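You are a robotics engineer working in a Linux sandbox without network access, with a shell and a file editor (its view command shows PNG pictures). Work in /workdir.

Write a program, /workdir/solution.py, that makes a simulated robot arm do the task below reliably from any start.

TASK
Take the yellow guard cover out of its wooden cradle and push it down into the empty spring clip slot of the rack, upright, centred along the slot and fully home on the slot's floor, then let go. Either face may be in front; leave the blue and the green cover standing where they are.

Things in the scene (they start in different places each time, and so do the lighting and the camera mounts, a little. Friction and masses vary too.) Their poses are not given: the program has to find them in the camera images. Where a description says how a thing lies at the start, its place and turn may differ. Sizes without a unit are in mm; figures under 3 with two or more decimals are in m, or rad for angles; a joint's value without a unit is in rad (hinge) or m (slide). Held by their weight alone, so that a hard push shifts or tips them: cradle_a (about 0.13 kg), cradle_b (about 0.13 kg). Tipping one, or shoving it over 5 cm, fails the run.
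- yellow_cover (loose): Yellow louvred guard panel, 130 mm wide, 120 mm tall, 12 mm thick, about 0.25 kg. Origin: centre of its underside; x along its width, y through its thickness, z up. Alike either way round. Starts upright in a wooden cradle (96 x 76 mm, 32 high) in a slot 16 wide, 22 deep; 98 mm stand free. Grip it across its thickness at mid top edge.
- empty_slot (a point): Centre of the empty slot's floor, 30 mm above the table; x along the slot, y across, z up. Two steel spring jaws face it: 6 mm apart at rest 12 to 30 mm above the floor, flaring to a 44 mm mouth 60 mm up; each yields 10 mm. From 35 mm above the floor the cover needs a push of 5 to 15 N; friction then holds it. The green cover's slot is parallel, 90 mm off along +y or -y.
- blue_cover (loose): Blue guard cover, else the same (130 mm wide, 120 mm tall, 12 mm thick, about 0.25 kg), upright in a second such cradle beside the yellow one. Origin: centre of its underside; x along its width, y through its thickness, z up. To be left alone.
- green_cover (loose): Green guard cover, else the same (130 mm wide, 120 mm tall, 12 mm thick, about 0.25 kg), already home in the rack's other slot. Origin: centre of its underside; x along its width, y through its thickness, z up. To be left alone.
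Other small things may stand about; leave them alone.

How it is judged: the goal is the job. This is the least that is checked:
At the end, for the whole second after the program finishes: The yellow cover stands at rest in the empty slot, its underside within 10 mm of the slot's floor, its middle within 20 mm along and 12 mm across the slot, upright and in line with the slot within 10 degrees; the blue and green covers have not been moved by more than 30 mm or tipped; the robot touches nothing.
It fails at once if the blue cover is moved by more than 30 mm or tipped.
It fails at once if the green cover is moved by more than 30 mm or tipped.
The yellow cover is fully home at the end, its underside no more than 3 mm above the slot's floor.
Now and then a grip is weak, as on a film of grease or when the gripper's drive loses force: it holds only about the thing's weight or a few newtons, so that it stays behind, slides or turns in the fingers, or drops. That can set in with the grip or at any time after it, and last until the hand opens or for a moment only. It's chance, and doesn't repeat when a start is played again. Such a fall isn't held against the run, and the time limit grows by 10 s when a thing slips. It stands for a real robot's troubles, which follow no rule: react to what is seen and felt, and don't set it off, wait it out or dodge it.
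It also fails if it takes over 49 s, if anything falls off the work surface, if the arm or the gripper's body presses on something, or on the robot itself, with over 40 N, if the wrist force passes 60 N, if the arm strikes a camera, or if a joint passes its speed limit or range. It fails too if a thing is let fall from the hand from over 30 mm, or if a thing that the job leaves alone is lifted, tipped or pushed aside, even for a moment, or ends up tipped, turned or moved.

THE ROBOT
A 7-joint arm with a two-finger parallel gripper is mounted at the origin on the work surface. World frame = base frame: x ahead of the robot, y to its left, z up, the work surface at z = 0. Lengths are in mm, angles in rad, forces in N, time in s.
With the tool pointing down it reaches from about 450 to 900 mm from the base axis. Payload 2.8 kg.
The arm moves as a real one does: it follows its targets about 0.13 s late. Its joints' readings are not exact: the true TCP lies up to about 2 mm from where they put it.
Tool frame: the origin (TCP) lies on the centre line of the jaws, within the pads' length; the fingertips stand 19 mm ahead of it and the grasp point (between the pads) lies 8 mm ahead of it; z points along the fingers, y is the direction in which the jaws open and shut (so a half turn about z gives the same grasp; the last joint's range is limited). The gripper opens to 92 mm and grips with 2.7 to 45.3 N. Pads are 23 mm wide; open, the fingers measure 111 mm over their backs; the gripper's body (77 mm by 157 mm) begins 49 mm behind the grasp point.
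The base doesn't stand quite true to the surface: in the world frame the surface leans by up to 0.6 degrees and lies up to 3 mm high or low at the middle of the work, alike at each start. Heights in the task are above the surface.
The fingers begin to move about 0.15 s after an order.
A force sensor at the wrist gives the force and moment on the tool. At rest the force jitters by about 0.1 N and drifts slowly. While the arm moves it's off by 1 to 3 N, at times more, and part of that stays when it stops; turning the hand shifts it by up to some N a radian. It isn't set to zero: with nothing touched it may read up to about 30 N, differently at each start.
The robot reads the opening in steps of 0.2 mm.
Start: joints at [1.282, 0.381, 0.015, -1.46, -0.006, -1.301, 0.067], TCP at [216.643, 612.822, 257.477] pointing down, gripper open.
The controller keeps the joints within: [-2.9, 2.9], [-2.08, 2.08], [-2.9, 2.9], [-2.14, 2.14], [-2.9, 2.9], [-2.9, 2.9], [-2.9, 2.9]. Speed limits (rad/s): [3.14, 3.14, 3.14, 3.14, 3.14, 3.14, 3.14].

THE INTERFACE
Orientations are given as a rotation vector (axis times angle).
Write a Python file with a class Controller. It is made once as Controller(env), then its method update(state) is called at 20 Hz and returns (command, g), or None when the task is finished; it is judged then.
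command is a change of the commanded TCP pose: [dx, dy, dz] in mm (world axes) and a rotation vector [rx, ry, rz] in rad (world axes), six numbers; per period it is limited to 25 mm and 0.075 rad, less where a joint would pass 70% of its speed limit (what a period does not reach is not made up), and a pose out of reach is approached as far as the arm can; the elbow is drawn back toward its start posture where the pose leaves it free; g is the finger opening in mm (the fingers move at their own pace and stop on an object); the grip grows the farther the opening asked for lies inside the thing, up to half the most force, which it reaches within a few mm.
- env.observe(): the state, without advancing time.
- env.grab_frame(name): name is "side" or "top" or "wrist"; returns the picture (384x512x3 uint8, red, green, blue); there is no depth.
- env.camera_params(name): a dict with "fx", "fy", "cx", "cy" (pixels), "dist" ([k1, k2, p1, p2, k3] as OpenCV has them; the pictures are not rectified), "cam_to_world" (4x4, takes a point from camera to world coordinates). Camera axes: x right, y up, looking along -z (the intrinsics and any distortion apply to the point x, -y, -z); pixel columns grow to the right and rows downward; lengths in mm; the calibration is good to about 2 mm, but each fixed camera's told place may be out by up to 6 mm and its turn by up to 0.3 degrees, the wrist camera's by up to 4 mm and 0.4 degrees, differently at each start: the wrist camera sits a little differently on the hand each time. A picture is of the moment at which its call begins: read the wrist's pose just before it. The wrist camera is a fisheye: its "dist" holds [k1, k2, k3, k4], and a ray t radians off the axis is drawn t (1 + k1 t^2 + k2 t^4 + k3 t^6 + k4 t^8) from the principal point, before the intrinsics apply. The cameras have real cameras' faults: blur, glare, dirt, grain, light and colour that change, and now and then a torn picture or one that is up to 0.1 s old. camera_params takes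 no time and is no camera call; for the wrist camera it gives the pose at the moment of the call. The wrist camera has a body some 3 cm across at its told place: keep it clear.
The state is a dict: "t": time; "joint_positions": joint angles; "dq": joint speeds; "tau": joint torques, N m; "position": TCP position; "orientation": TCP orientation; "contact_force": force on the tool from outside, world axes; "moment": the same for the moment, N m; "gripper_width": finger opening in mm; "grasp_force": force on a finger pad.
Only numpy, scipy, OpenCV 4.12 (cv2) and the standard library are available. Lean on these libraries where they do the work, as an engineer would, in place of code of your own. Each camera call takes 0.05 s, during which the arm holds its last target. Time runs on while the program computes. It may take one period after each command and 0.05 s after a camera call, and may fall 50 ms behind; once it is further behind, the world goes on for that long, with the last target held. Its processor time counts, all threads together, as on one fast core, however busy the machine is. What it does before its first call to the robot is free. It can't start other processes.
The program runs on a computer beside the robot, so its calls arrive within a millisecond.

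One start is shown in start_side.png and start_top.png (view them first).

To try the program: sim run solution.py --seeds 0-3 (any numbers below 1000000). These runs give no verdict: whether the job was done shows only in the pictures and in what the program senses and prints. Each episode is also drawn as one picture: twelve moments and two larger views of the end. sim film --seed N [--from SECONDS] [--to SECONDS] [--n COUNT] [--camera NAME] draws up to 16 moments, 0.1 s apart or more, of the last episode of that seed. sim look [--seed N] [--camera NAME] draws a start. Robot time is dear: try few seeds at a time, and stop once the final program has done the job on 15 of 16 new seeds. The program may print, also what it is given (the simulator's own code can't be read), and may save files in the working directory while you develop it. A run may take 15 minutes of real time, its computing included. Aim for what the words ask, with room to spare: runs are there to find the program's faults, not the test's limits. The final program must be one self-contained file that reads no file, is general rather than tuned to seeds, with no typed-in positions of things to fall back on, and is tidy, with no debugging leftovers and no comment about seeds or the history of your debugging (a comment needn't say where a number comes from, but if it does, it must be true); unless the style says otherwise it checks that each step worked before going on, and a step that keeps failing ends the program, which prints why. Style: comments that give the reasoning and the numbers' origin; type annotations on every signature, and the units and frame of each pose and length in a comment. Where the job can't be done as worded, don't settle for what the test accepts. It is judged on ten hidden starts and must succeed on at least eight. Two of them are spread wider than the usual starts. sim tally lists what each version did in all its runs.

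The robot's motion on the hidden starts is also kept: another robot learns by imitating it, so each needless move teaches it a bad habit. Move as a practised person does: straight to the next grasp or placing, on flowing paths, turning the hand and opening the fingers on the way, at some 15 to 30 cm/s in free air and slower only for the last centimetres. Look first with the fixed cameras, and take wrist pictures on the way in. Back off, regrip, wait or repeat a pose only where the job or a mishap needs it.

View /workdir/start_side.png

View /workdir/start_top.png

```bash
cd /workdir; ls -la; sim --help; sim run --help; sim look --help; nproc; python3 -V
```

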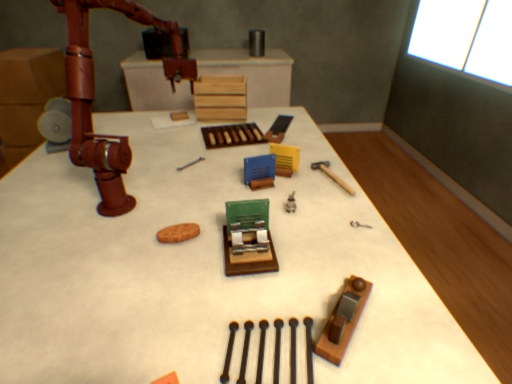

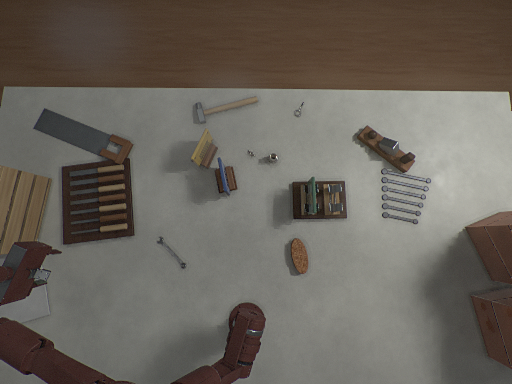

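```text
total 528
drwxr-xr-x  3 agent agent   4096 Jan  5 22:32 .
drwxr-xr-x 23 root  root    4096 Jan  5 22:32 ..
drwxr-xr-x  2 agent agent   4096 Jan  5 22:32 pics
-rw-r--r--  1 agent agent 247880 Jan  1  1970 start_side.png
-rw-r--r--  1 agent agent 277179 Jan  1  1970 start_top.png
usage: sim [-h] {run,look,film,tally} ...

positional arguments:
  {run,look,film,tally}

options:
  -h, --help            show this help message and exit
usage: sim run [-h] [--seeds SEEDS] [--film] program

positional arguments:
  program

options:
  -h, --help     show this help message and exit
  --seeds SEEDS
  --film
usage: sim look [-h] [--seed SEED] [--camera CAMERA]

options:
  -h, --help       show this help message and exit
  --seed SEED
  --camera CAMERA
4
Python 3.13.15
```

```bash
cd /workdir; mkdir -p data; cat > probe.py <<'E'
import numpy as np, pickle, time, os
class Controller:
    def __init__(s, env):
        s.env=env
        d={}
        d['state']=env.observe()
        for n in ['top','side','wrist']:
            d[n]=(env.camera_params(n),[env.grab_frame(n) for i in range(3)])
            print(n,d[n][0])
        print(d['state'])
        pickle.dump(d,open('/workdir/data/p_%d.pkl'%(time.time()*1000),'wb'))
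    def update(s,st):
        return None
E
time sim run probe.py --seeds 0-1; ls data pics; sim look --seed 5 --camera top; sim tally
```

```text
seed 0: ran (1.75 s)
  peaks (forces smoothed over 0.04 s; joint_speed as a share of its limit): {'wrist_N': 0.01, 'joint_speed': 0.0}
  printed:
    top {'fx': 293.384, 'fy': 293.432, 'cx': 256.524, 'cy': 185.292, 'dist': array([-3.283e-02,  3.659e-02, -2.300e-04,  3.000e-05, -1.260e-02]), 'cam_to_world': array([[ 1.08957972e-02,  9.82723165e-01, -1.84760554e-01,
             3.11759885e+02],
           [-9.99939861e-01,  1.04776474e-02, -3.23940966e-03,
            -3.93701236e+01],
           [-1.24758697e-03,  1.84784738e-01,  9.82778227e-01,
             1.19349440e+03],
           [ 0.00000000e+00,  0.00000000e+00,  0.00000000e+00,
             1.00000000e+00]])}
    side {'fx': 312.56, 'fy': 312.12, 'cx': 259.212, 'cy': 193.892, 'dist': array([-0.05513,  0.06234, -0.00062,  0.00087, -0.02063]), 'cam_to_world': array([[ 9.91469972e-01,  7.88426318e-02, -1.03784073e-01,
             4.07640281e+02],
           [-1.29938850e-01,  5.35875270e-01, -8.34238330e-01,
            -1.00114433e+03],
           [-1.01582273e-02,  8.40607836e-01,  5.41548960e-01,
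             6.81978142e+02],
           [ 0.00000000e+00,  0.00000000e+00,  0.00000000e+00,
             1.00000000e+00]])}
    wrist {'fx': 173.67466666666667, 'fy': 154.57066666666665, 'cx': 254.812, 'cy': 197.26000000000002, 'dist': array([-0.01477, -0.03108,  0.00975, -0.00104]), 'cam_to_world': array([[ 9.42553618e-01,  3.20348964e-01,  9.47059536e-02,
             2.29461815e+02],
           [-3.34028110e-01,  9.07399529e-01,  2.55051595e-01,
             6.83412850e+02],
           [-4.23062319e-03, -2.72034255e-01,  9.62278268e-01,
             3.80572754e+02],
           [ 0.00000000e+00,  0.00000000e+00,  0.00000000e+00,
             1.00000000e+00]])}
    {'t': 0.0, 'joint_positions': array([ 1.28056316,  0.38370493,  0.01769935, -1.45999396, -0.00309192,
           -1.30085585,  0.06807339]), 'dq': array([-0.00293165, -0.00106321, -0.00246417,  0.00072793,  0.00131953,
            0.00423952,  0.00027514]), 'tau': array([ 3.76785245e-02, -2.10976434e+01, -9.59974310e-01,  1.19957129e+01,
           -5.37493381e-01, -2.86209562e-01,  7.59626323e-03]), 'position': array([215.78717381, 613.30899982, 255.41592044]), 'orientation': array([-2.5653828 , -1.81165597,  0.00715184]), 'contact_force': array([  4.70018255,   8.98642311, -15.04923914]), 'moment': array([ 0.2219254 , -0.28200484, -0.10054557]), 'grasp_force': 0.0, 'gripper_width': 91.532}
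seed 1: ran (1.75 s)
  peaks (forces smoothed over 0.04 s; joint_speed as a share of its limit): {'wrist_N': 0.01, 'joint_speed': 0.0}
  printed:
    top {'fx': 293.384, 'fy': 293.432, 'cx': 256.524, 'cy': 185.292, 'dist': array([-3.283e-02,  3.659e-02, -2.300e-04,  3.000e-05, -1.260e-02]), 'cam_to_world': array([[ 1.40443847e-02,  9.81631829e-01, -1.90267462e-01,
             3.11164273e+02],
           [-9.99588203e-01,  1.85455679e-02,  2.18971675e-02,
            -1.86580063e+01],
           [ 2.50235747e-02,  1.89881578e-01,  9.81488058e-01,
             1.17542192e+03],
           [ 0.00000000e+00,  0.00000000e+00,  0.00000000e+00,
             1.00000000e+00]])}
    side {'fx': 312.56, 'fy': 312.12, 'cx': 259.212, 'cy': 193.892, 'dist': array([-0.05513,  0.06234, -0.00062,  0.00087, -0.02063]), 'cam_to_world': array([[ 9.95629562e-01,  5.30521241e-02, -7.68586247e-02,
             4.24128774e+02],
           [-9.32948348e-02,  5.27775186e-01, -8.44244886e-01,
            -1.00370120e+03],
           [-4.22490952e-03,  8.47725678e-01,  5.30418066e-01,
             6.77836379e+02],
           [ 0.00000000e+00,  0.00000000e+00,  0.00000000e+00,
             1.00000000e+00]])}
    wrist {'fx': 173.67466666666667, 'fy': 154.57066666666665, 'cx': 254.812, 'cy': 197.26000000000002, 'dist': array([-0.01477, -0.03108,  0.00975, -0.00104]), 'cam_to_world': array([[ 9.42553618e-01,  3.20348964e-01,  9.47059536e-02,
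             2.29466596e+02],
           [-3.34028110e-01,  9.07399529e-01,  2.55051595e-01,
             6.83410571e+02],
           [-4.23062319e-03, -2.72034255e-01,  9.62278268e-01,
             3.80572439e+02],
           [ 0.00000000e+00,  0.00000000e+00,  0.00000000e+00,
             1.00000000e+00]])}
    {'t': 0.0, 'joint_positions': array([ 1.28057384,  0.38371472,  0.01768445, -1.46000459, -0.00308891,
           -1.30082759,  0.06805227]), 'dq': array([-2.51678610e-03, -9.60168365e-06,  2.94857466e-03,  3.18226167e-03,
            1.67565229e-03,  2.08603564e-03,  1.08793776e-03]), 'tau': array([ 3.87760040e-02, -2.10894771e+01, -9.56048477e-01,  1.20054339e+01,
           -5.30218953e-01, -2.83073134e-01,  7.46840109e-03]), 'position': array([215.78883675, 613.3114799 , 255.40502876]), 'orientation': array([-2.56536483, -1.81167625,  0.00713992]), 'contact_force': array([ 1.32515173, -8.60076343, -3.88156028]), 'moment': array([-0.09424748,  0.02551854, -0.10147676]), 'grasp_force': 0.0, 'gripper_width': 91.532}
2 run
data:
p_1799188381519.pkl
p_1799188381769.pkl

pics:
picture: /workdir/pics/look_1.png
version 1, probe.py: 2 runs, on seeds 0-1; peak wrist force 0 N, highest fall 0 mm, largest shift of a thing to be left alone 0 mm
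The program as it stands hasn't run.

real	0m6.583s
user	0m0.039s
sys	0m0.000s
```

```bash
cd /workdir; for s in 2 3 4 6 7 8 9 10; do sim look --seed $s --camera top; done; sim look --seed 0 --camera wrist; ls pics; python3 -c "
import cv2,numpy as np
ims=[cv2.imread('pics/look_%d.png'%i) for i in range(1,11)]
print([i.shape for i in ims])
cv2.imwrite('m.png',np.vstack([np.hstack(ims[i:i+3]) for i in (0,3,6)]))
"
```

View /workdir/m.png

View /workdir/pics/look_10.png

```text
picture: /workdir/pics/look_2.png
picture: /workdir/pics/look_3.png
picture: /workdir/pics/look_4.png
picture: /workdir/pics/look_5.png
picture: /workdir/pics/look_6.png
picture: /workdir/pics/look_7.png
picture: /workdir/pics/look_8.png
picture: /workdir/pics/look_9.png
picture: /workdir/pics/look_10.png
look_1.png
look_10.png
look_2.png
look_3.png
look_4.png
look_5.png
look_6.png
look_7.png
look_8.png
look_9.png
[(384, 512, 3), (384, 512, 3), (384, 512, 3), (384, 512, 3), (384, 512, 3), (384, 512, 3), (384, 512, 3), (384, 512, 3), (384, 512, 3), (384, 512, 3)]
```

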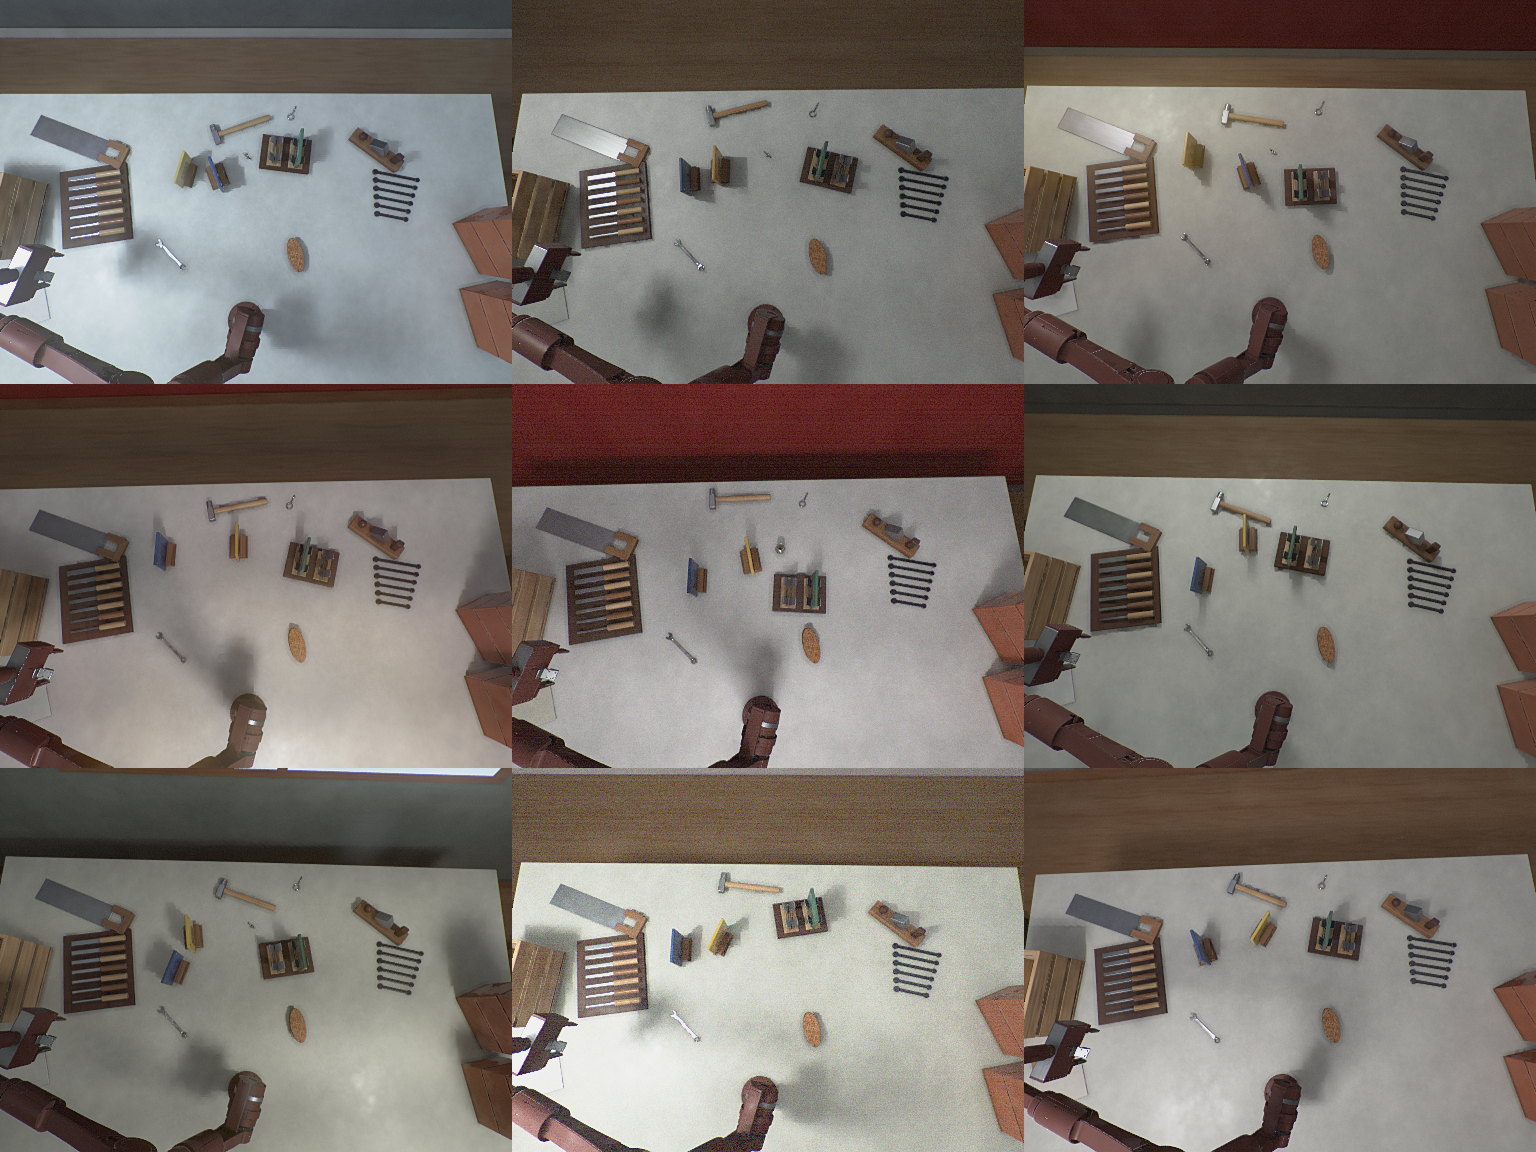

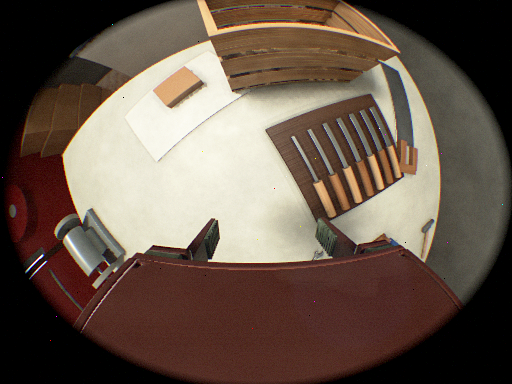

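```bash
cd /workdir; python3 -c "
import cv2,numpy as np,pickle,glob
rows=[]
for f in sorted(glob.glob('data/p_*')):
    d=pickle.load(open(f,'rb'))
    a=d['top'][1][0][110:240,160:370,::-1]; b=d['side'][1][0][130:290,190:370,::-1]
    rows.append(np.hstack([cv2.resize(a,(1034,640),interpolation=cv2.INTER_CUBIC),cv2.resize(b,None,fx=4,fy=4,interpolation=cv2.INTER_CUBIC)]))
cv2.imwrite('m.png',np.vstack(rows))
"
```

View /workdir/m.png

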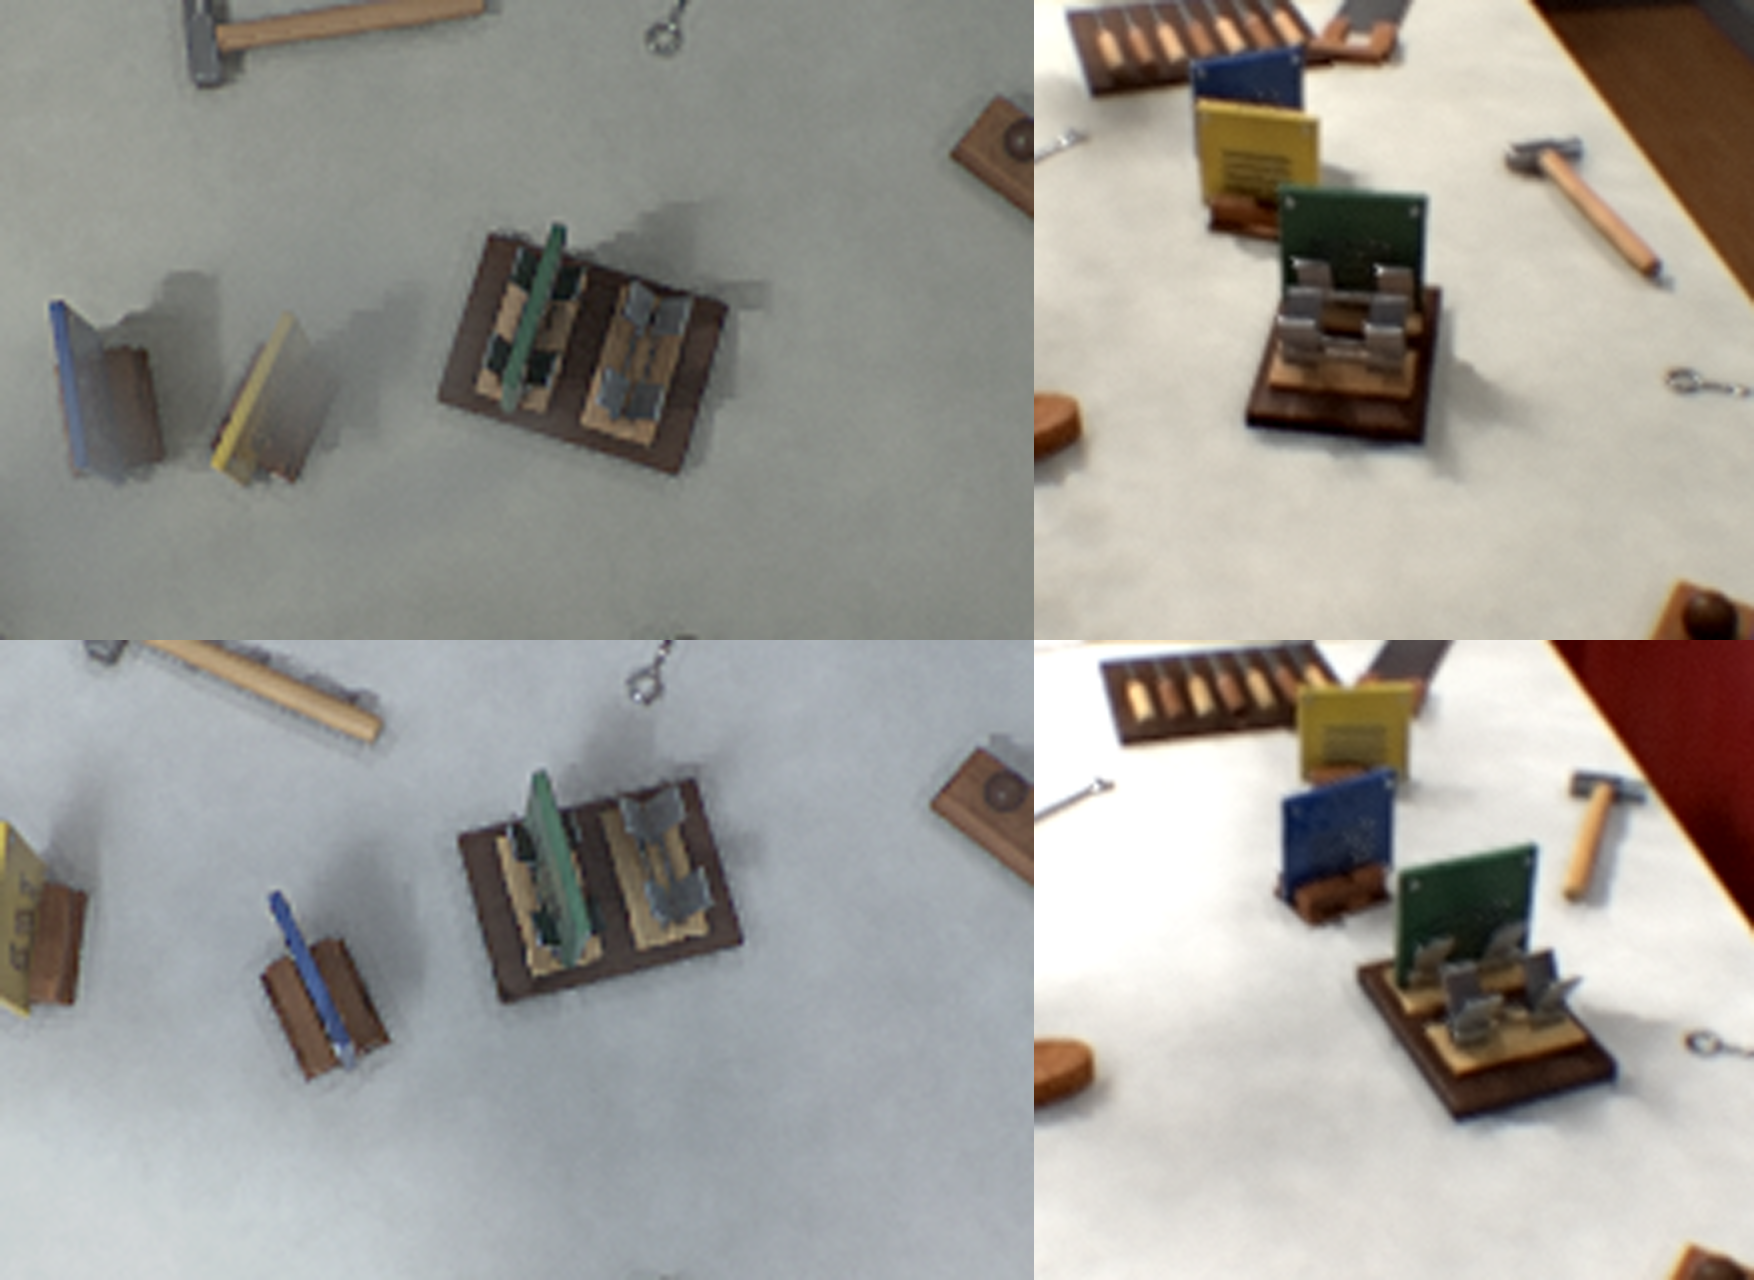

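```bash
cd /workdir; sed -i '/print/d' probe.py; sim run probe.py --seeds 2-9 | tail -1; python3 -c "
import cv2,numpy as np,pickle,glob
T=[];S=[]
for f in sorted(glob.glob('data/p_*')):
    d=pickle.load(open(f,'rb'))
    a=d['top'][1][0][90:250,140:370,::-1]; b=d['side'][1][0][120:280,190:390,::-1]
    T.append(cv2.resize(np.hstack([a,b]),None,fx=2,fy=2,interpolation=cv2.INTER_CUBIC))
cv2.imwrite('m.png',np.vstack([np.hstack(T[i:i+2]) for i in range(0,10,2)]))
"
```

View /workdir/m.png

```text
8 run
```

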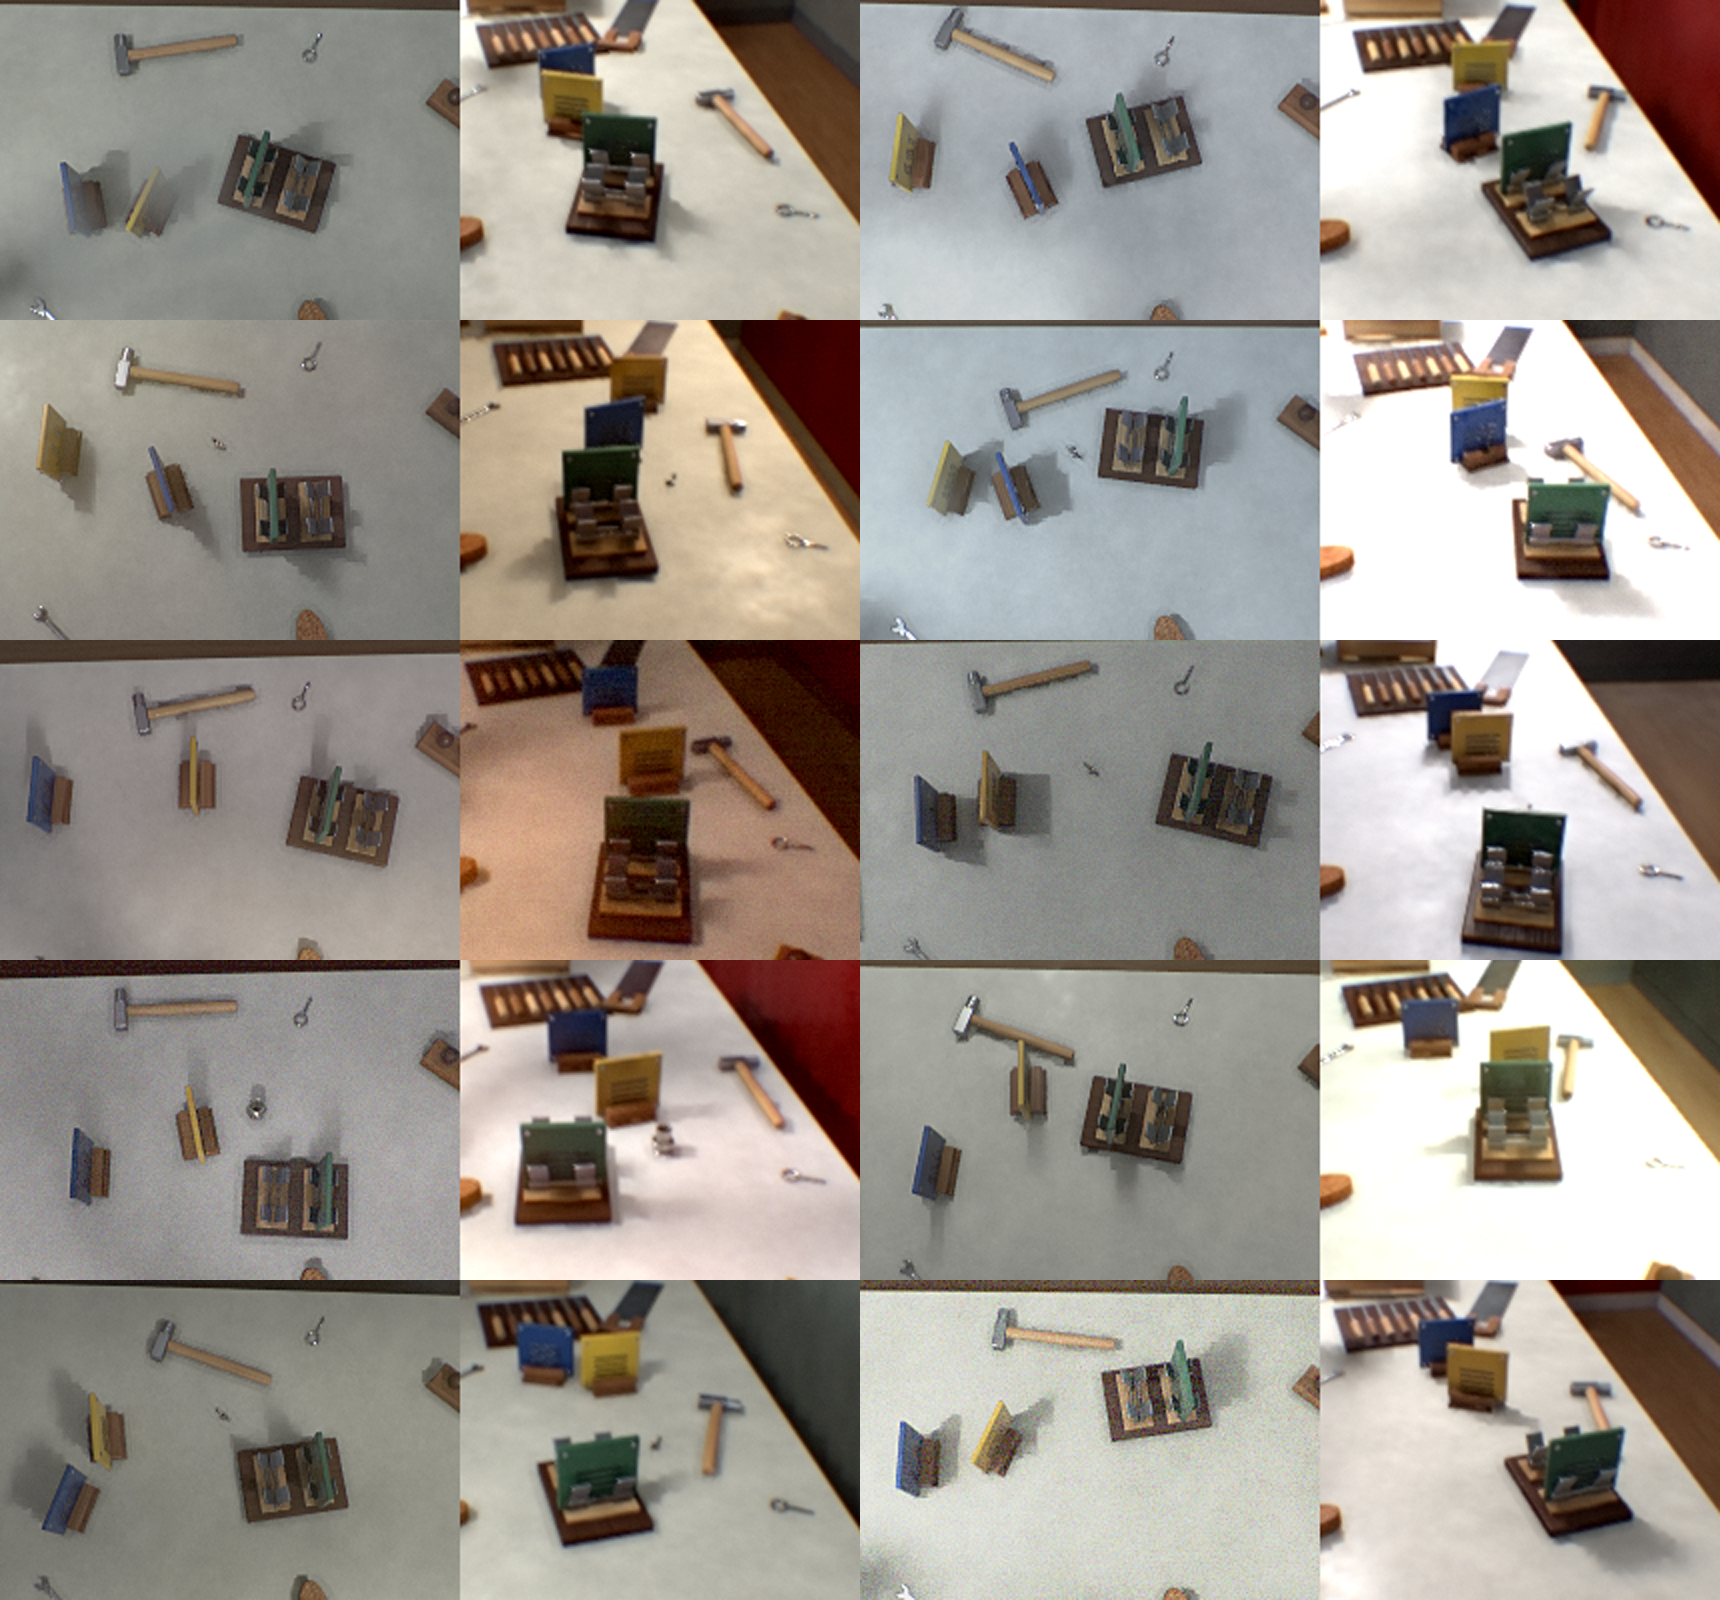

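```bash
cd /workdir; cat > col.py <<'E'
import cv2,numpy as np,pickle,glob
def wb(im):
    p=im[130:330:4,120:400:4].reshape(-1,3).astype(np.float32)
    ok=p.max(1)<250
    br=p.sum(1)
    q=p[(br>np.percentile(br,30))]
    w=np.median(q,0)
    return im.astype(np.float32)/w,w
def ramp(x,a,b): return np.clip((x-a)/(b-a),0,1)
T=[]
for f in sorted(glob.glob('data/p_*')):
    d=pickle.load(open(f,'rb'))
    o=[];o2=[]
    for n,sl in (('top',np.s_[90:250,140:370]),('side',np.s_[120:280,190:390])):
        im=np.median(d[n][1],0)
        a,w=wb(im); print(n,w,end=' ')
        h,s,v=cv2.split(cv2.cvtColor(cv2.GaussianBlur(a,(0,0),.6),cv2.COLOR_RGB2HSV))
        y=ramp(h,34,42)*ramp(h,75,62)*ramp(s,.15,.4)
        g=ramp(h,85,110)*ramp(h,185,170)*ramp(s,.1,.3)*ramp(v,.05,.15)
        b=ramp(h,190,205)*ramp(h,255,240)*ramp(s,.15,.35)*ramp(v,.05,.15)
        o.append(np.dstack([b,np.maximum(g,y),y])[sl]*255); o2.append(np.clip(a[sl][...,::-1]*200,0,255))
    print()
    T.append(np.hstack(o2+o).astype(np.uint8))
cv2.imwrite('m.png',np.vstack([np.hstack(T[i:i+2]) for i in range(0,10,2)]))
E
python3 col.py
```

View /workdir/m.png

```text
top [140. 144. 138.] side [205. 199. 184.] 
top [178. 183. 187.] side [231. 229. 222.] 
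top [135. 133. 128.] side [185. 166. 138.] 
top [170. 181. 187.] side [255. 255. 255.] 
top [163. 155. 147.] side [183. 143. 118.] 
top [134. 136. 132.] side [214. 212. 216.] 
top [165. 163. 162.] side [242. 223. 216.] 
top [142. 143. 136.] side [255. 255. 248.] 
top [144. 143. 132.] side [184. 183. 171.] 
top [212. 213. 204.] side [214. 206. 199.]
```

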